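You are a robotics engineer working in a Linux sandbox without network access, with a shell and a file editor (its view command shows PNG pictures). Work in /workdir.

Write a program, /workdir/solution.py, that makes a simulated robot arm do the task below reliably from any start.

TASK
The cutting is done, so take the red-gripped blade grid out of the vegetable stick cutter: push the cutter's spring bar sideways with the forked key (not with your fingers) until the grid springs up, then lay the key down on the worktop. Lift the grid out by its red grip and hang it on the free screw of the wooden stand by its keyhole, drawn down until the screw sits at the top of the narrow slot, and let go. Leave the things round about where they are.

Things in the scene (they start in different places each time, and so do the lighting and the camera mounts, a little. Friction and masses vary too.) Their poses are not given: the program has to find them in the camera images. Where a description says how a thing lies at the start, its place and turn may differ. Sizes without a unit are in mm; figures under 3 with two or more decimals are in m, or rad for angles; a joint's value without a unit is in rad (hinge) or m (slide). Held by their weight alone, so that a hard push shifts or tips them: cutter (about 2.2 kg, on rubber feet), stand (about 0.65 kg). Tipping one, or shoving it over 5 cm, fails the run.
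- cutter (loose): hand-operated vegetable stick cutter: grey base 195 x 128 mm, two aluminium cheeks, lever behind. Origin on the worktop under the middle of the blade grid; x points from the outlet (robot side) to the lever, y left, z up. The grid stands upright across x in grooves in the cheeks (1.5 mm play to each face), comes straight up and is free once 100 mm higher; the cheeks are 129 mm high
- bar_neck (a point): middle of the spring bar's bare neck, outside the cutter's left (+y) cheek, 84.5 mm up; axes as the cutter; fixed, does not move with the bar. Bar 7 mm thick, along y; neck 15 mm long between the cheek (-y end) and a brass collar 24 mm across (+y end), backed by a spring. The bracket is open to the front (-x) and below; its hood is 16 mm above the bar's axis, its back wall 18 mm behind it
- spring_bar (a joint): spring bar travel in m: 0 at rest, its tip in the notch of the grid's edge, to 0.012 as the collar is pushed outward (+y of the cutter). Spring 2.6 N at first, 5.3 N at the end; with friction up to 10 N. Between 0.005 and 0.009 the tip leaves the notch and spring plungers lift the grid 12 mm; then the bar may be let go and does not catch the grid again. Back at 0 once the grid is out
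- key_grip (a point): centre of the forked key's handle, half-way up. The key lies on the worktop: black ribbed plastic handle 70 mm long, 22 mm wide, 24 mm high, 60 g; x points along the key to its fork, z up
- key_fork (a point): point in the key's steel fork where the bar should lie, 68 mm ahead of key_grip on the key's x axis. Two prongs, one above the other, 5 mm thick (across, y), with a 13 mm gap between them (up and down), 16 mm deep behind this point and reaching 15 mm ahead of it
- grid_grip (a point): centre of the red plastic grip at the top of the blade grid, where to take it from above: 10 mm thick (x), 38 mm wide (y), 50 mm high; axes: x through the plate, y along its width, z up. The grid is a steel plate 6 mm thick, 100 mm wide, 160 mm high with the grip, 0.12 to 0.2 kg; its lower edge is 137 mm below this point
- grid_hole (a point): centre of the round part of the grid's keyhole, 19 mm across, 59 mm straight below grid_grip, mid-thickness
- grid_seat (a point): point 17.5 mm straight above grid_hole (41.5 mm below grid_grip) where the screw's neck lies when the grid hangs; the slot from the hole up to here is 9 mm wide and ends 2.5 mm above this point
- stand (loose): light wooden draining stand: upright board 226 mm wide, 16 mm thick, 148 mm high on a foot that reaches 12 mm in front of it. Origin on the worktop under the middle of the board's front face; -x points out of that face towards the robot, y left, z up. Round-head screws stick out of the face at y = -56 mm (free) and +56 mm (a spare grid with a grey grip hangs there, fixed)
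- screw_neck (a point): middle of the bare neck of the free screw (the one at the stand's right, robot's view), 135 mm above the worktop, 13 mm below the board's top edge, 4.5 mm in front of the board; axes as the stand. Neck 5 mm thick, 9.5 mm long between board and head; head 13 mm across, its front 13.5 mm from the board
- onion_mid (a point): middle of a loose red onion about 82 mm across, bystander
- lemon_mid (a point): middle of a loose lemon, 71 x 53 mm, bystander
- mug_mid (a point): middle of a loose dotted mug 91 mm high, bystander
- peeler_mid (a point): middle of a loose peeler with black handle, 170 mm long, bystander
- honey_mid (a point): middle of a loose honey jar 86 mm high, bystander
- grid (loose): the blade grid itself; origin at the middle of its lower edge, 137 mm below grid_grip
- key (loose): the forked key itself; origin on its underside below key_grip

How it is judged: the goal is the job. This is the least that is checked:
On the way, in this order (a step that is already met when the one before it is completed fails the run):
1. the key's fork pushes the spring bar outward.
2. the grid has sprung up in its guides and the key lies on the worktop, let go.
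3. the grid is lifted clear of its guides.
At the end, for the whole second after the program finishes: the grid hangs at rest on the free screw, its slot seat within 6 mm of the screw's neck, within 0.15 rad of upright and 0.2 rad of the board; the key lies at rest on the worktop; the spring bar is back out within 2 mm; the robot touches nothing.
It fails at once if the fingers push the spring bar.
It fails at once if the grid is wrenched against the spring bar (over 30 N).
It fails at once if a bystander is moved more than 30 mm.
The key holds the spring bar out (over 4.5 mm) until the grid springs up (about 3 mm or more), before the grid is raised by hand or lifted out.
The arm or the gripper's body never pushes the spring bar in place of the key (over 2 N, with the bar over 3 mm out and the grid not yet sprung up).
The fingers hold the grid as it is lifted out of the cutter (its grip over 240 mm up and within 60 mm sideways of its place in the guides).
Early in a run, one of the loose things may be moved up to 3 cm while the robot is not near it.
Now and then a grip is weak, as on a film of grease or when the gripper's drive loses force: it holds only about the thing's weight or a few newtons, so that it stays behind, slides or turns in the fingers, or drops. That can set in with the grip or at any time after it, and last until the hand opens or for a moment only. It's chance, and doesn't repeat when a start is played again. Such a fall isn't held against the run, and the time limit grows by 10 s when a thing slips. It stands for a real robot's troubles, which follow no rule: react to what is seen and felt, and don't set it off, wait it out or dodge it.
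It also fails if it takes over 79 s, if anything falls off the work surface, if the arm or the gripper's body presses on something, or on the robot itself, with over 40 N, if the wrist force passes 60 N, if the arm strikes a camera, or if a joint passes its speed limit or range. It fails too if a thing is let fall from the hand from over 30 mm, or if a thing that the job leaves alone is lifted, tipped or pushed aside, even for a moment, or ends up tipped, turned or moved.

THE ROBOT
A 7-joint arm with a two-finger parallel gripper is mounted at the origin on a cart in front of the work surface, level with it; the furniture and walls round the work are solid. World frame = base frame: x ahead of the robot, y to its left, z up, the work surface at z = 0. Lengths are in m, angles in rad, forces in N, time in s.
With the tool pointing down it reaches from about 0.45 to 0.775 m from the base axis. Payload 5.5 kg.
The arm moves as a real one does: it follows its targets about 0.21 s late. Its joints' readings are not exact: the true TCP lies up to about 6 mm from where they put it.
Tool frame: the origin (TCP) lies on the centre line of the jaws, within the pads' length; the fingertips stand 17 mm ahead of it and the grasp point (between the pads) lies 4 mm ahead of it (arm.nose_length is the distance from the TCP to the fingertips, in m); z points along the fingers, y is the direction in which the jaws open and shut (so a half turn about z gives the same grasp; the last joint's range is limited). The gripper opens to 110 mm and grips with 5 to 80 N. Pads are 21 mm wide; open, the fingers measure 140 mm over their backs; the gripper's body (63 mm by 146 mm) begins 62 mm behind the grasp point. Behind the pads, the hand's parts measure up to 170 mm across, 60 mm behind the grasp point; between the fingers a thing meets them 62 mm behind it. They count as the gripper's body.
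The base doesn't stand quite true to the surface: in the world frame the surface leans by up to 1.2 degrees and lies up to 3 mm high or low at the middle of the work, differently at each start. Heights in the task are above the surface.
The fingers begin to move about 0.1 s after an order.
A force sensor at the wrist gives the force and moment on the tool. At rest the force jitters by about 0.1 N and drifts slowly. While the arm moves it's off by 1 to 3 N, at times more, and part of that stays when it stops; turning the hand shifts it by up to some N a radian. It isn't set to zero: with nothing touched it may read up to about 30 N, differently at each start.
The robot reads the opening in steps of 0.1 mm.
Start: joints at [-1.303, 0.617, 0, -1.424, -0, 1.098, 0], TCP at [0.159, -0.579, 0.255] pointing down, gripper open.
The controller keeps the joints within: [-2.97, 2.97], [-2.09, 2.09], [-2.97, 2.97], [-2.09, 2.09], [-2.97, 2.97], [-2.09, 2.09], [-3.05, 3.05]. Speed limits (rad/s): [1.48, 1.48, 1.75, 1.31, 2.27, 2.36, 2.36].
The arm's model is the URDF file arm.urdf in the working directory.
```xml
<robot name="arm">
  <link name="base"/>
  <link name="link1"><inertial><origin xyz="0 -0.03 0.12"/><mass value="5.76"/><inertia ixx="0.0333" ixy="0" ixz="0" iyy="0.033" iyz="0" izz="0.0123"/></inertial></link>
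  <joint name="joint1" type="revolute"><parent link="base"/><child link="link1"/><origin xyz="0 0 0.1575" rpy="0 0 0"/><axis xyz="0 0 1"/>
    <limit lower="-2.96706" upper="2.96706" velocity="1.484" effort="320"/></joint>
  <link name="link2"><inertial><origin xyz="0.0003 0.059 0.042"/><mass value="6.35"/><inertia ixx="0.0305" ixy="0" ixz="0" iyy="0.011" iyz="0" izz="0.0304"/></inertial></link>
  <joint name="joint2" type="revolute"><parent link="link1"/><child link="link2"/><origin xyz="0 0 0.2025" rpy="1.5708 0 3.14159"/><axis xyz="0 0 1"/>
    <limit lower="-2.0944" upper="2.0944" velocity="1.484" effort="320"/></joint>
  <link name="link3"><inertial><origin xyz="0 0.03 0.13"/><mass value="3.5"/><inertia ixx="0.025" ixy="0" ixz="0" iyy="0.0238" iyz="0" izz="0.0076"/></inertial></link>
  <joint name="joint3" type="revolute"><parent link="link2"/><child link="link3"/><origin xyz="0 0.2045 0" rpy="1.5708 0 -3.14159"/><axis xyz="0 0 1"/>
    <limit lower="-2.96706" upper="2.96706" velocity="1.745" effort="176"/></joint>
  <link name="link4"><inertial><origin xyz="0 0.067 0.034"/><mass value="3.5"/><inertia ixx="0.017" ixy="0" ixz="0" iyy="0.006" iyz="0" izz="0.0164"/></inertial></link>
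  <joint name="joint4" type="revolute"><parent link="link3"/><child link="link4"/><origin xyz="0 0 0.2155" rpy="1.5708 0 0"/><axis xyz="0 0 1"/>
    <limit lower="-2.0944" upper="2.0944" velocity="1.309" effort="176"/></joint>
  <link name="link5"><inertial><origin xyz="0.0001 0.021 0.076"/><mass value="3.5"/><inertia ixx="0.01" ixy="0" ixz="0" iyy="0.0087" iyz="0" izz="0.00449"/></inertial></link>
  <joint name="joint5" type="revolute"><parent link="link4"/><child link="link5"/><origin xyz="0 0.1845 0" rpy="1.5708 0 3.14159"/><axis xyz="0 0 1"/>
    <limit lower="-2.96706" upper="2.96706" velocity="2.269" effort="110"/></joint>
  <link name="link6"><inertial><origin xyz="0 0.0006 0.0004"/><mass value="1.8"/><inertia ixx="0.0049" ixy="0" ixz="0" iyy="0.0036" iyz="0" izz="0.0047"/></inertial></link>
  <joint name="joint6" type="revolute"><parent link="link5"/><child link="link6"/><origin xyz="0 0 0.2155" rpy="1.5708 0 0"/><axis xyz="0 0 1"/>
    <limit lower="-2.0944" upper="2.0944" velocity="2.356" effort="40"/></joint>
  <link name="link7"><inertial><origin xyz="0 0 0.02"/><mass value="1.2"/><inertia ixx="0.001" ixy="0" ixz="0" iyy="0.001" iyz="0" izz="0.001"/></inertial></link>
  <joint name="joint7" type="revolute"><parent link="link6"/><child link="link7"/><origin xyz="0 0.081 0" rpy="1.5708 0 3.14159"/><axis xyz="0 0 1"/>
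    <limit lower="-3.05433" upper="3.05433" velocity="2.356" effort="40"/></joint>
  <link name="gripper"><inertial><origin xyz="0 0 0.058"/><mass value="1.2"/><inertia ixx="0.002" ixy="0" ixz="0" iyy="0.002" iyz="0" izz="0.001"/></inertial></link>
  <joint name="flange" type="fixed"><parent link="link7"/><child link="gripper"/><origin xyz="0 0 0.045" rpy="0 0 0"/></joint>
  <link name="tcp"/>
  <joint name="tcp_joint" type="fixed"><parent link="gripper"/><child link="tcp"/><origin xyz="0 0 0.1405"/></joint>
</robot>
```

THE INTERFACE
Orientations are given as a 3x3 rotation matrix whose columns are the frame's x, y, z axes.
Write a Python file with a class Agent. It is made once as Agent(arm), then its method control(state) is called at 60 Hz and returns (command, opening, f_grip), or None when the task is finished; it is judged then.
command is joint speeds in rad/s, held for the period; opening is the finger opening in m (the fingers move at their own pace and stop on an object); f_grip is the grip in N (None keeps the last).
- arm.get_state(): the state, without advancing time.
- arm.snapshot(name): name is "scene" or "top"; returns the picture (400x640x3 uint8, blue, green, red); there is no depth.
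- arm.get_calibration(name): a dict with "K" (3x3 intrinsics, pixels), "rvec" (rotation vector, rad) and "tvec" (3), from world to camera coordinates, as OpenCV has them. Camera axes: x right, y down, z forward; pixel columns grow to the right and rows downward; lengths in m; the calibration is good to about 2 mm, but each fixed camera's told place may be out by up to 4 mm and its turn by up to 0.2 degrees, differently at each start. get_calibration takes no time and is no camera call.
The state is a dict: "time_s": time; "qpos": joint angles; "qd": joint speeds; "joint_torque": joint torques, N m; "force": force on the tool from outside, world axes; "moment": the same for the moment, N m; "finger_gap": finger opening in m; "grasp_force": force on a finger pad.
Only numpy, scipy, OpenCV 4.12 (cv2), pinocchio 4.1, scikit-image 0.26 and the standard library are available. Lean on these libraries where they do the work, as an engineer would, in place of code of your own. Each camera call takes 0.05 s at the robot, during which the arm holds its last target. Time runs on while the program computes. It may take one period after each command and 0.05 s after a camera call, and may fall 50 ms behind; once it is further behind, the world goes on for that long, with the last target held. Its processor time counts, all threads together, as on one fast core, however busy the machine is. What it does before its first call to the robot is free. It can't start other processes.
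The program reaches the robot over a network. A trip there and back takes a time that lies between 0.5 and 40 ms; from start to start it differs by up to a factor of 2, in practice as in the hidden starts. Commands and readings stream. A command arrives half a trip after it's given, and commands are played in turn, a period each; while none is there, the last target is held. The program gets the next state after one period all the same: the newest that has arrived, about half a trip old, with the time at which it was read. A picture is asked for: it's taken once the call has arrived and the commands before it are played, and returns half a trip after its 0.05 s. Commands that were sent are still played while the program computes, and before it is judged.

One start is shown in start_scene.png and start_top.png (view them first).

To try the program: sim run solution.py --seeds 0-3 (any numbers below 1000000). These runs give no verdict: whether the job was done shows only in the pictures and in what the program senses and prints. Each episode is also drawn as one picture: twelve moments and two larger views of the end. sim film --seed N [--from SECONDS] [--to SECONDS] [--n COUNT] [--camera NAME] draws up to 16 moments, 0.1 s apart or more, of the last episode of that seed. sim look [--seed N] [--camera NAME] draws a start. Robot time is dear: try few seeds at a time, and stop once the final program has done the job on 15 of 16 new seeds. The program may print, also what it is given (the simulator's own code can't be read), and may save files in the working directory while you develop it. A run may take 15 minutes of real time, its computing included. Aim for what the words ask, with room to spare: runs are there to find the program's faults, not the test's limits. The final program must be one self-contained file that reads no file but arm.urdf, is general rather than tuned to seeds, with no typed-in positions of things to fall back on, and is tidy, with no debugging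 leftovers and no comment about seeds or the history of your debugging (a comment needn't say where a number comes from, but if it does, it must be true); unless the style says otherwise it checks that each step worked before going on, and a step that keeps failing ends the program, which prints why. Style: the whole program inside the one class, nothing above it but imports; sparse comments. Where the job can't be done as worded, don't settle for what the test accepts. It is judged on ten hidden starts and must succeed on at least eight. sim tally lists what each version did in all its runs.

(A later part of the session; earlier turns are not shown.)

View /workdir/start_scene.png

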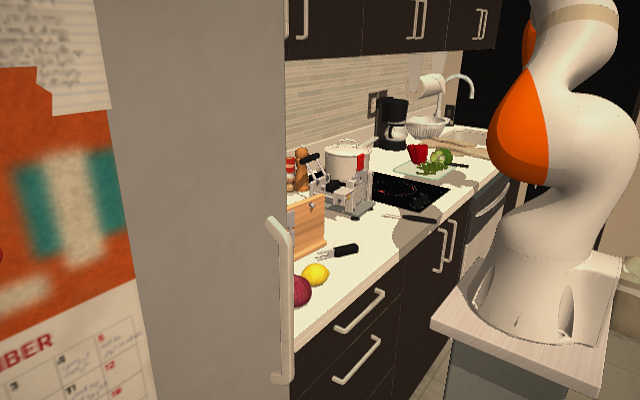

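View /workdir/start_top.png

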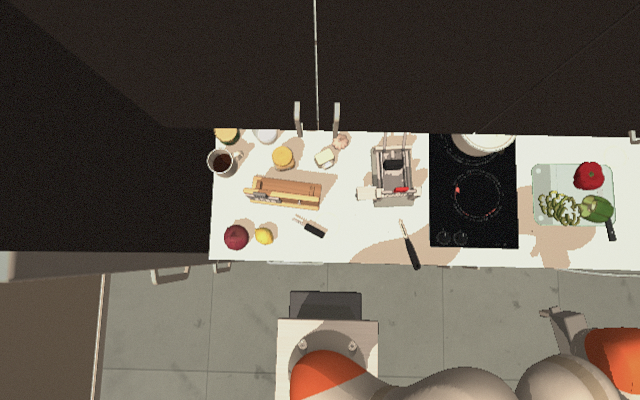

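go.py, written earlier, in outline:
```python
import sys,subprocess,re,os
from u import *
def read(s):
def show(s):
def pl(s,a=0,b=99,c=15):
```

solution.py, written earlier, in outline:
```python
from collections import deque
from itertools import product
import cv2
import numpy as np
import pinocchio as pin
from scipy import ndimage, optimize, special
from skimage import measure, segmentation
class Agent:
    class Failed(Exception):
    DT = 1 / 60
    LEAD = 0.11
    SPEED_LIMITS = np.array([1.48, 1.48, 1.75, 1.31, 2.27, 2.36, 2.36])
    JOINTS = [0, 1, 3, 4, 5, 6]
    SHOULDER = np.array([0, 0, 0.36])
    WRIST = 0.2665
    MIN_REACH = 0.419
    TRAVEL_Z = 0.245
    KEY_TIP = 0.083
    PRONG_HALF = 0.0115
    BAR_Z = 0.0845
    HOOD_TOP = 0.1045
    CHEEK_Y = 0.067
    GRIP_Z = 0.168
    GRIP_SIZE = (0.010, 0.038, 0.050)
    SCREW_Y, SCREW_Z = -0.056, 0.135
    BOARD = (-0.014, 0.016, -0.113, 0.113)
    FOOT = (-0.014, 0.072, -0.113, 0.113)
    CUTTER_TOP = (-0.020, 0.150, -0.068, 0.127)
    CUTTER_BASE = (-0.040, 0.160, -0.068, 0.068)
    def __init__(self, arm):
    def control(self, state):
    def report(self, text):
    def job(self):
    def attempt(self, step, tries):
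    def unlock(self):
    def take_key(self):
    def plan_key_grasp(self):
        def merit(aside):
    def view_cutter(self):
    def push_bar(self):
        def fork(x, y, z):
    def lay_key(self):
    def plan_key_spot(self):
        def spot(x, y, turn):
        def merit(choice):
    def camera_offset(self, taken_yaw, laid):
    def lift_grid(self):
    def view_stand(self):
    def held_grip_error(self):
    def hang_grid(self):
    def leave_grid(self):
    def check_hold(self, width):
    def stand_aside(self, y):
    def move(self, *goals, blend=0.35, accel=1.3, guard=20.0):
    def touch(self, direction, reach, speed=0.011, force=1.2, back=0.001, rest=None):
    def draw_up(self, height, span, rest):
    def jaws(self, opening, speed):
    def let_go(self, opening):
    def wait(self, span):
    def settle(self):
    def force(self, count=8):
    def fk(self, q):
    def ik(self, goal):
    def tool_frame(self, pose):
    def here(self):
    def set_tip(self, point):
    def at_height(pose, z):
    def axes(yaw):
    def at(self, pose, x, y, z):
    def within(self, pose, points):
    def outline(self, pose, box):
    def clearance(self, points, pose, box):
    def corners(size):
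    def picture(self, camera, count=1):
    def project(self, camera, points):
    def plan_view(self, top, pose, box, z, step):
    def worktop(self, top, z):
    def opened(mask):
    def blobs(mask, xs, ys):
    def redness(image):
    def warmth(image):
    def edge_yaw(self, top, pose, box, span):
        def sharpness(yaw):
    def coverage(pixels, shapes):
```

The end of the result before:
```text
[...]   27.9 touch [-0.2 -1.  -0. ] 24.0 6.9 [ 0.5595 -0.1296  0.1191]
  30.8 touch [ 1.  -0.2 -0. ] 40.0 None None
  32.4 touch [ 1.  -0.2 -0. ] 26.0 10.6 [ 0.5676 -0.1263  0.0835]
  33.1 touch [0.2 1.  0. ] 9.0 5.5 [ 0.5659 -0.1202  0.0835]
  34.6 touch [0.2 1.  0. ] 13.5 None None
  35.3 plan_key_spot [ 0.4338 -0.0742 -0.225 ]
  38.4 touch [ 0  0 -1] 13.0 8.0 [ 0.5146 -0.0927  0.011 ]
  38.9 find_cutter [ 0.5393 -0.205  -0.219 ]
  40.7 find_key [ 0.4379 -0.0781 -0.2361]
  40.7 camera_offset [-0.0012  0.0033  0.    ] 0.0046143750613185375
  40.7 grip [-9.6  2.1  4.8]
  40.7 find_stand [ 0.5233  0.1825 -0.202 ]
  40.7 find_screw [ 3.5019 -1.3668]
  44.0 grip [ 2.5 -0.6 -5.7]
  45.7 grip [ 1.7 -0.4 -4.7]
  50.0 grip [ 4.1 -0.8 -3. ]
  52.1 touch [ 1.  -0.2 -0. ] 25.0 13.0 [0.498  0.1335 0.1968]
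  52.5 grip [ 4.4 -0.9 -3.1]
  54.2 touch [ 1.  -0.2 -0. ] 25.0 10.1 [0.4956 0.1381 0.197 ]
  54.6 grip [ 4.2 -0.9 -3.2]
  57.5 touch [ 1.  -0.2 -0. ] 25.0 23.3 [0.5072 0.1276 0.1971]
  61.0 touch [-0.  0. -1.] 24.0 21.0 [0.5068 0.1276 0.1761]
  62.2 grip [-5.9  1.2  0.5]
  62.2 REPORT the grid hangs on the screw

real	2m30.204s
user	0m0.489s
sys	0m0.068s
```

```bash
cd /workdir; python3 -c "
from go import *
pl(0,24,63);ims(0,8,99)"
```

View /workdir/pics/film_18_0.png

View /workdir/pics/p.png

View /workdir/pics/i.png

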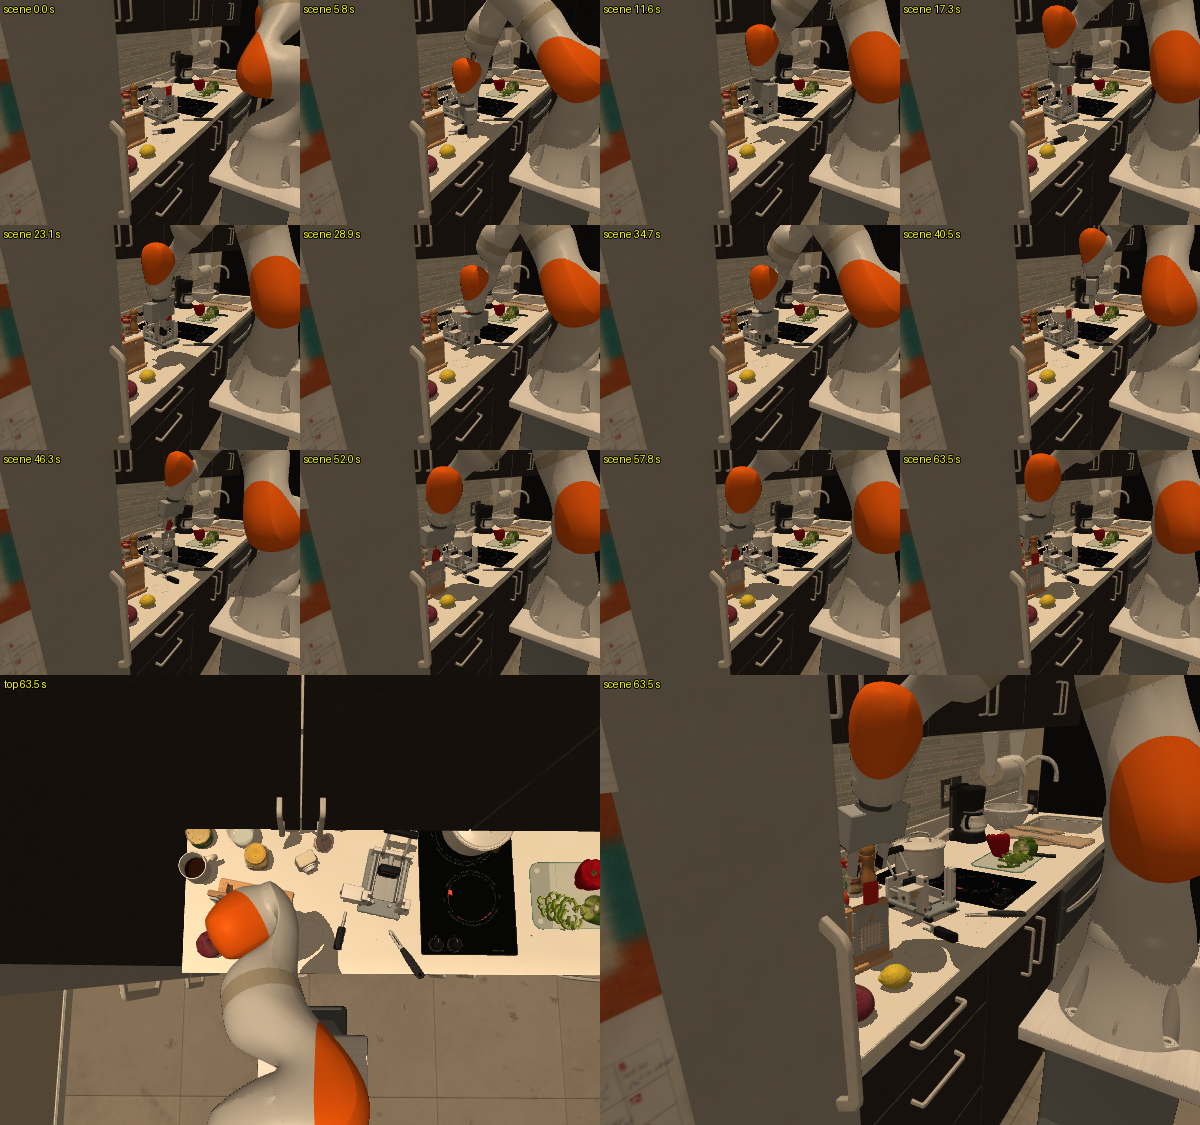

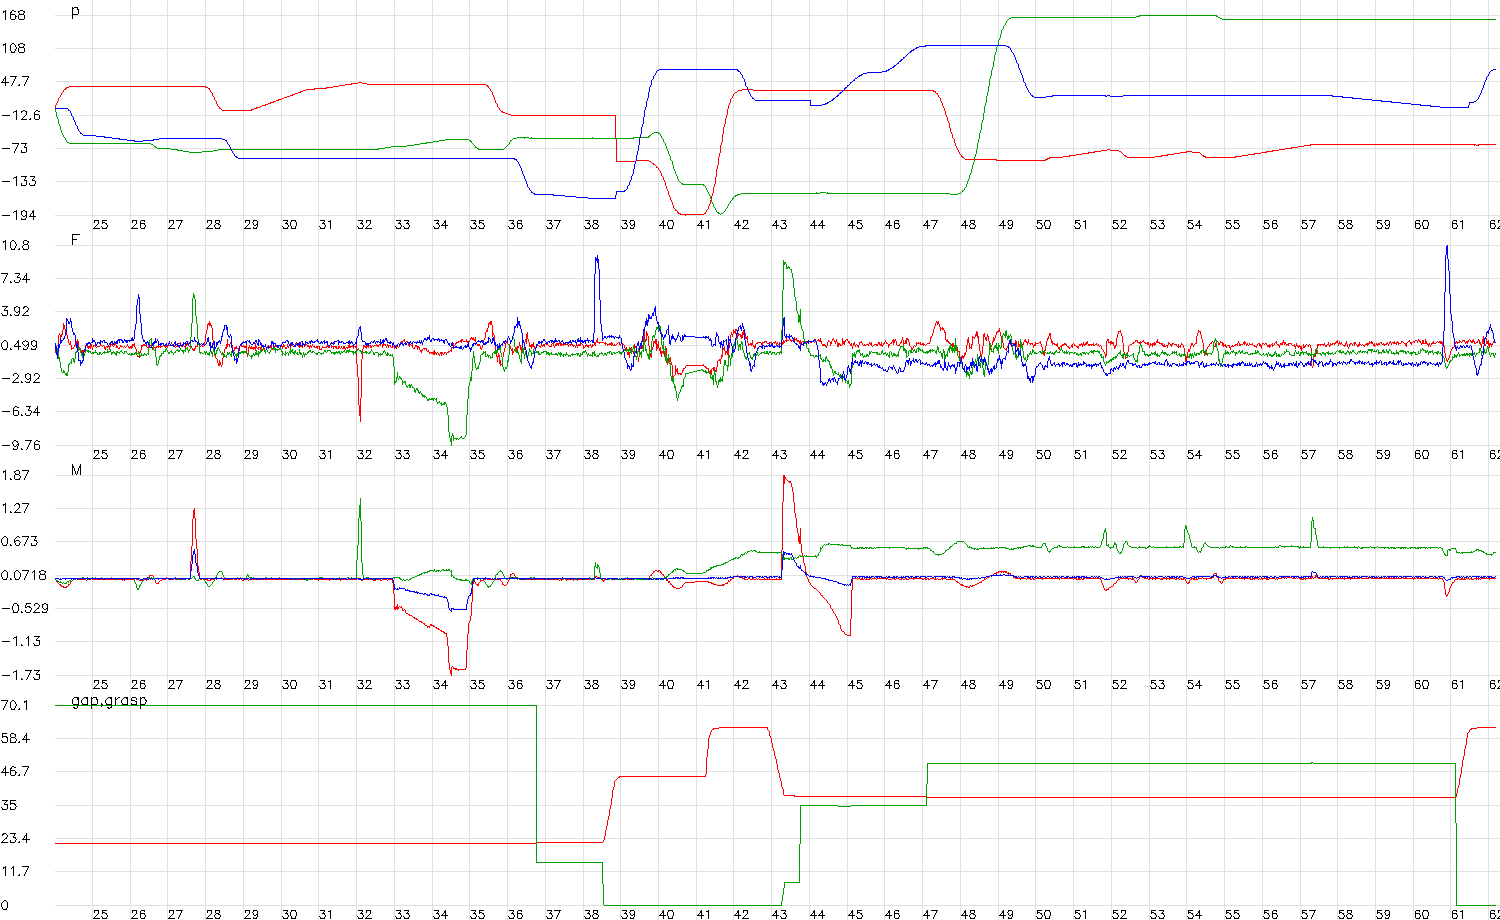

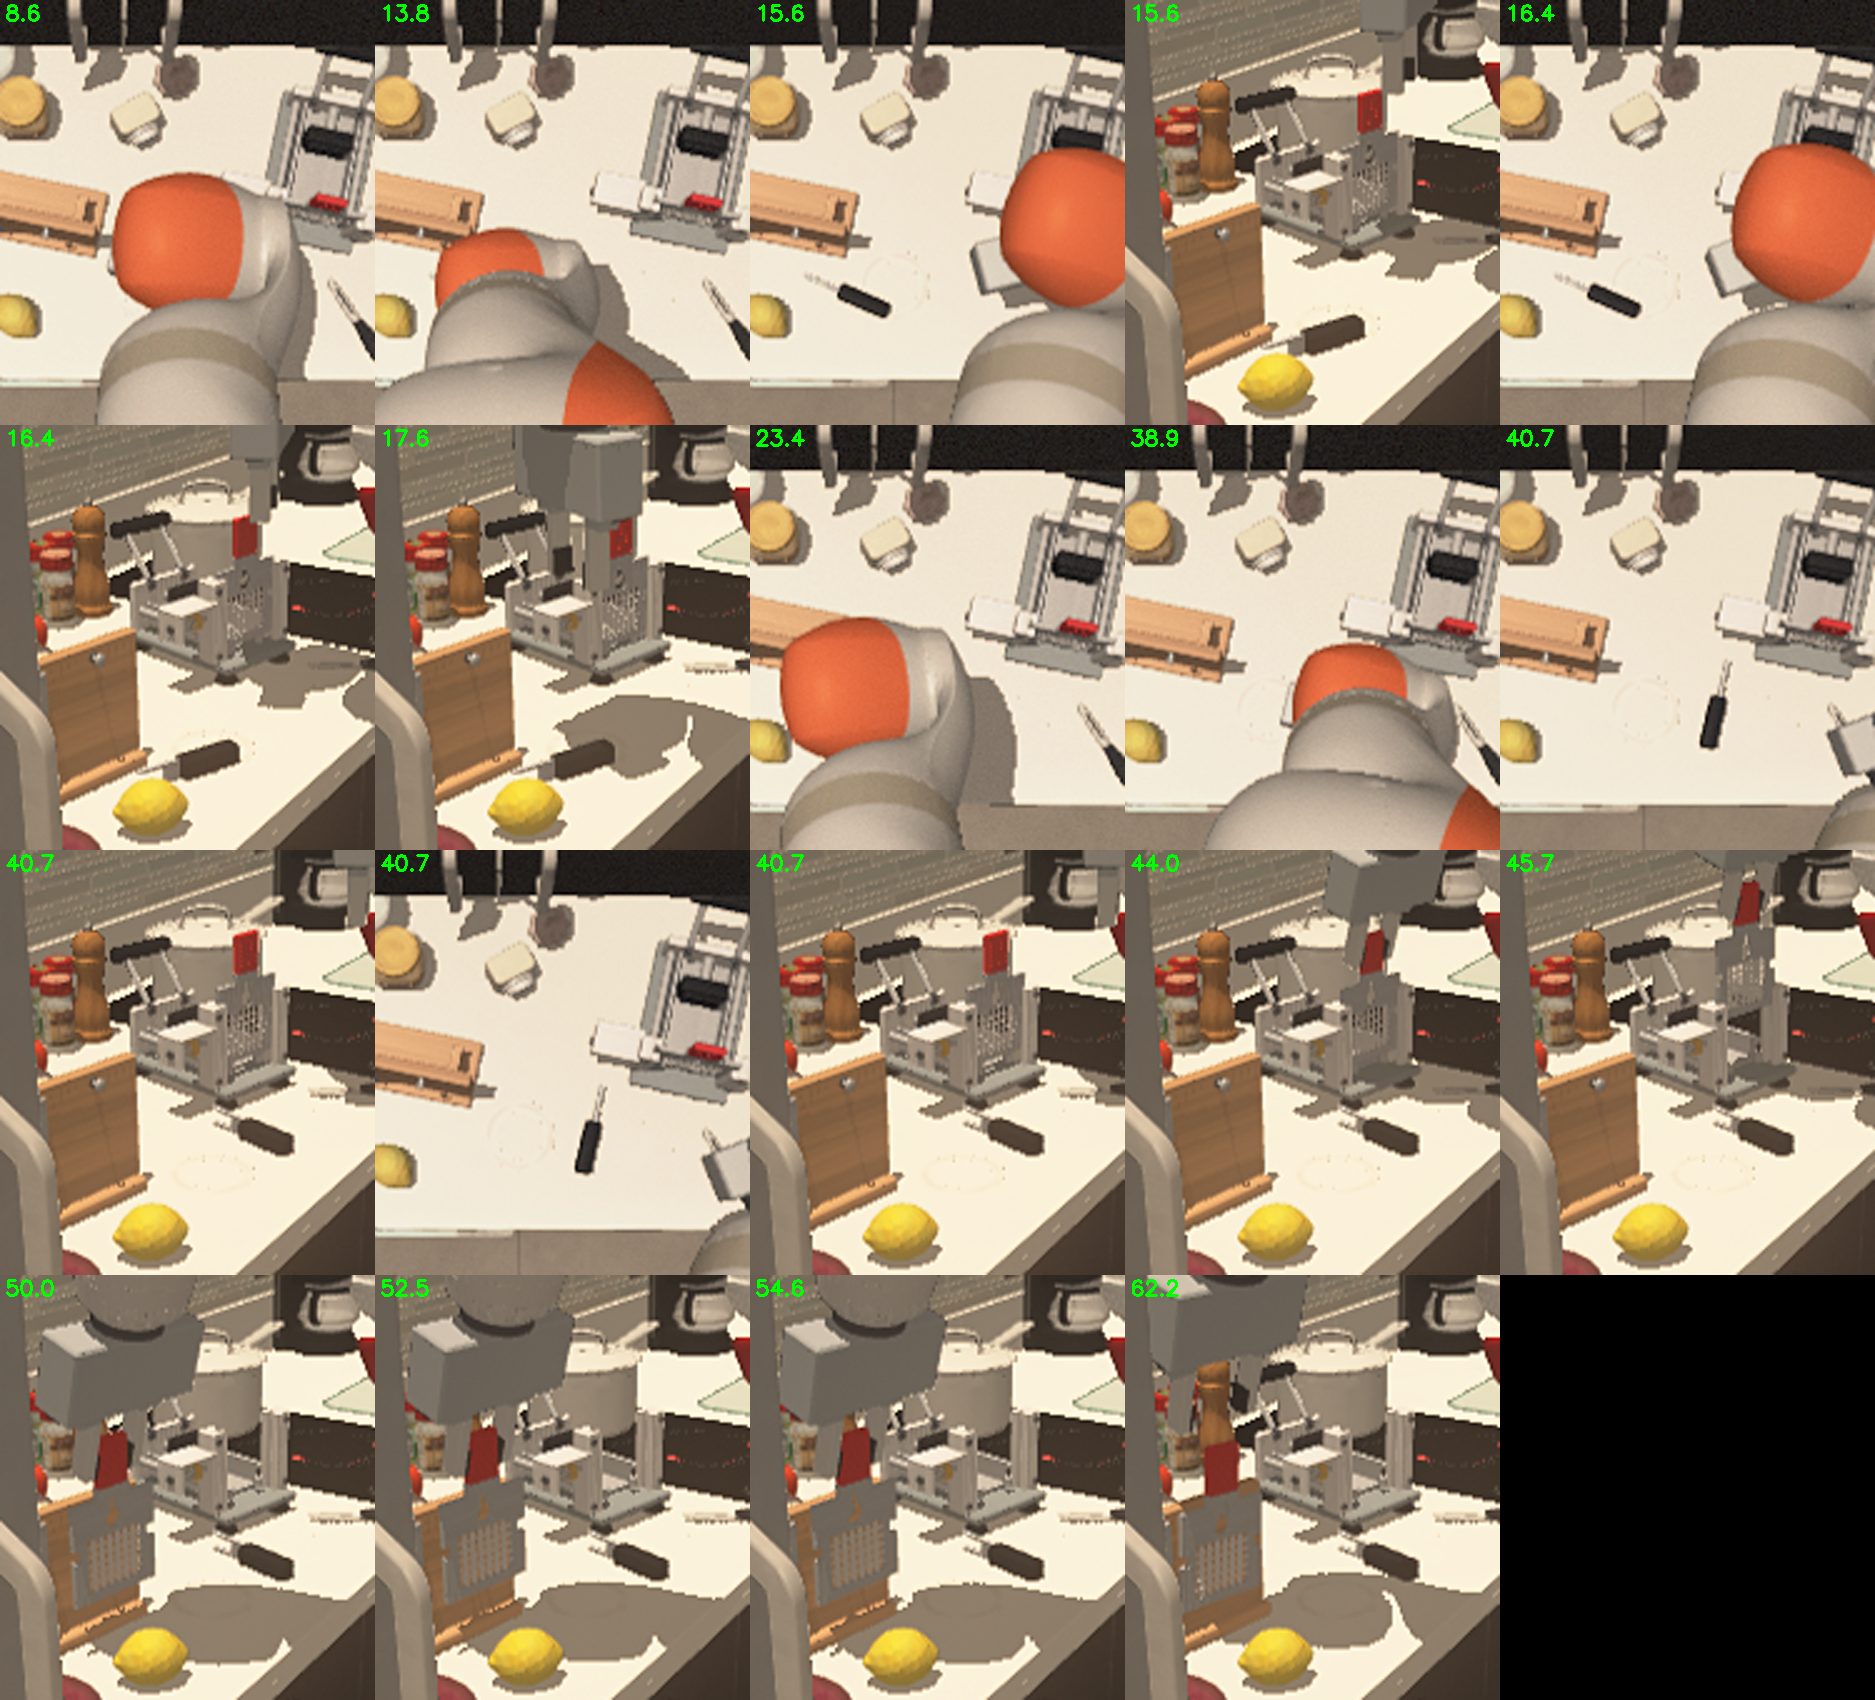

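```bash
cd /workdir; cat > rp.py <<'E'
from go import *
from solution import Agent
class Arm:
    def __init__(s,cal): s.cal=cal;s.im={}
    def get_calibration(s,n): return s.cal[n]
    def get_state(s): return dict(qpos=np.array([-1.303,.617,0,-1.424,0,1.098,0]),time_s=0)
    def snapshot(s,n): return s.im[n]
def zoom(im,c,polys,r=26,Z=9):
    u,v=c.astype(int);o=cv2.resize(im[v-r:v+r,u-r:u+r].astype('u1'),None,fx=Z,fy=Z,interpolation=cv2.INTER_NEAREST)
    for p in polys: cv2.polylines(o,[cv2.convexHull(((p-[u-r,v-r]+.5)*Z).astype('i4'))],True,(255,200,0))
    return o
if __name__=='__main__':
    R=read(0);arm=Arm(R[0][1]);a=Agent(arm);O=[]
    for r in R:
        if r[0]=='I': arm.im[r[2]]=r[3];a.state['qpos']=r[4]
        if r[0]=='E' and r[2][0]=='grip' and r[1]>44.5 and not 52<r[1]<53:
            _,d,g,ar,k=r[2];sh=ar[1];ax=a.axes(ar[0]);c=g+d/1e3
            T=a.fk(a.state['qpos']);f=(a.corners((0.029, 0.022, 0.090)) + [0, 0.028, -0.023])@T.rotation.T+T.translation
            t=np.linspace(0,6.28,20);h=np.c_[0*t,np.cos(t),np.sin(t)]*.0095@ax+c-[0,0,.059]
            P=[a.project('scene',x)+sh for x in(a.corners(a.GRIP_SIZE)@ax+c,f,h)]
            cc=a.project('scene',c-[0,0,.02])+sh;im=arm.im['scene']
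            O.append(np.vstack([zoom(im,cc,P),zoom(np.dstack([a.redness(im.astype('f4'))*255]*3),cc,P)]))
    cv2.imwrite('pics/i.png',np.hstack(O))
E
python3 rp.py
```

View /workdir/pics/i.png

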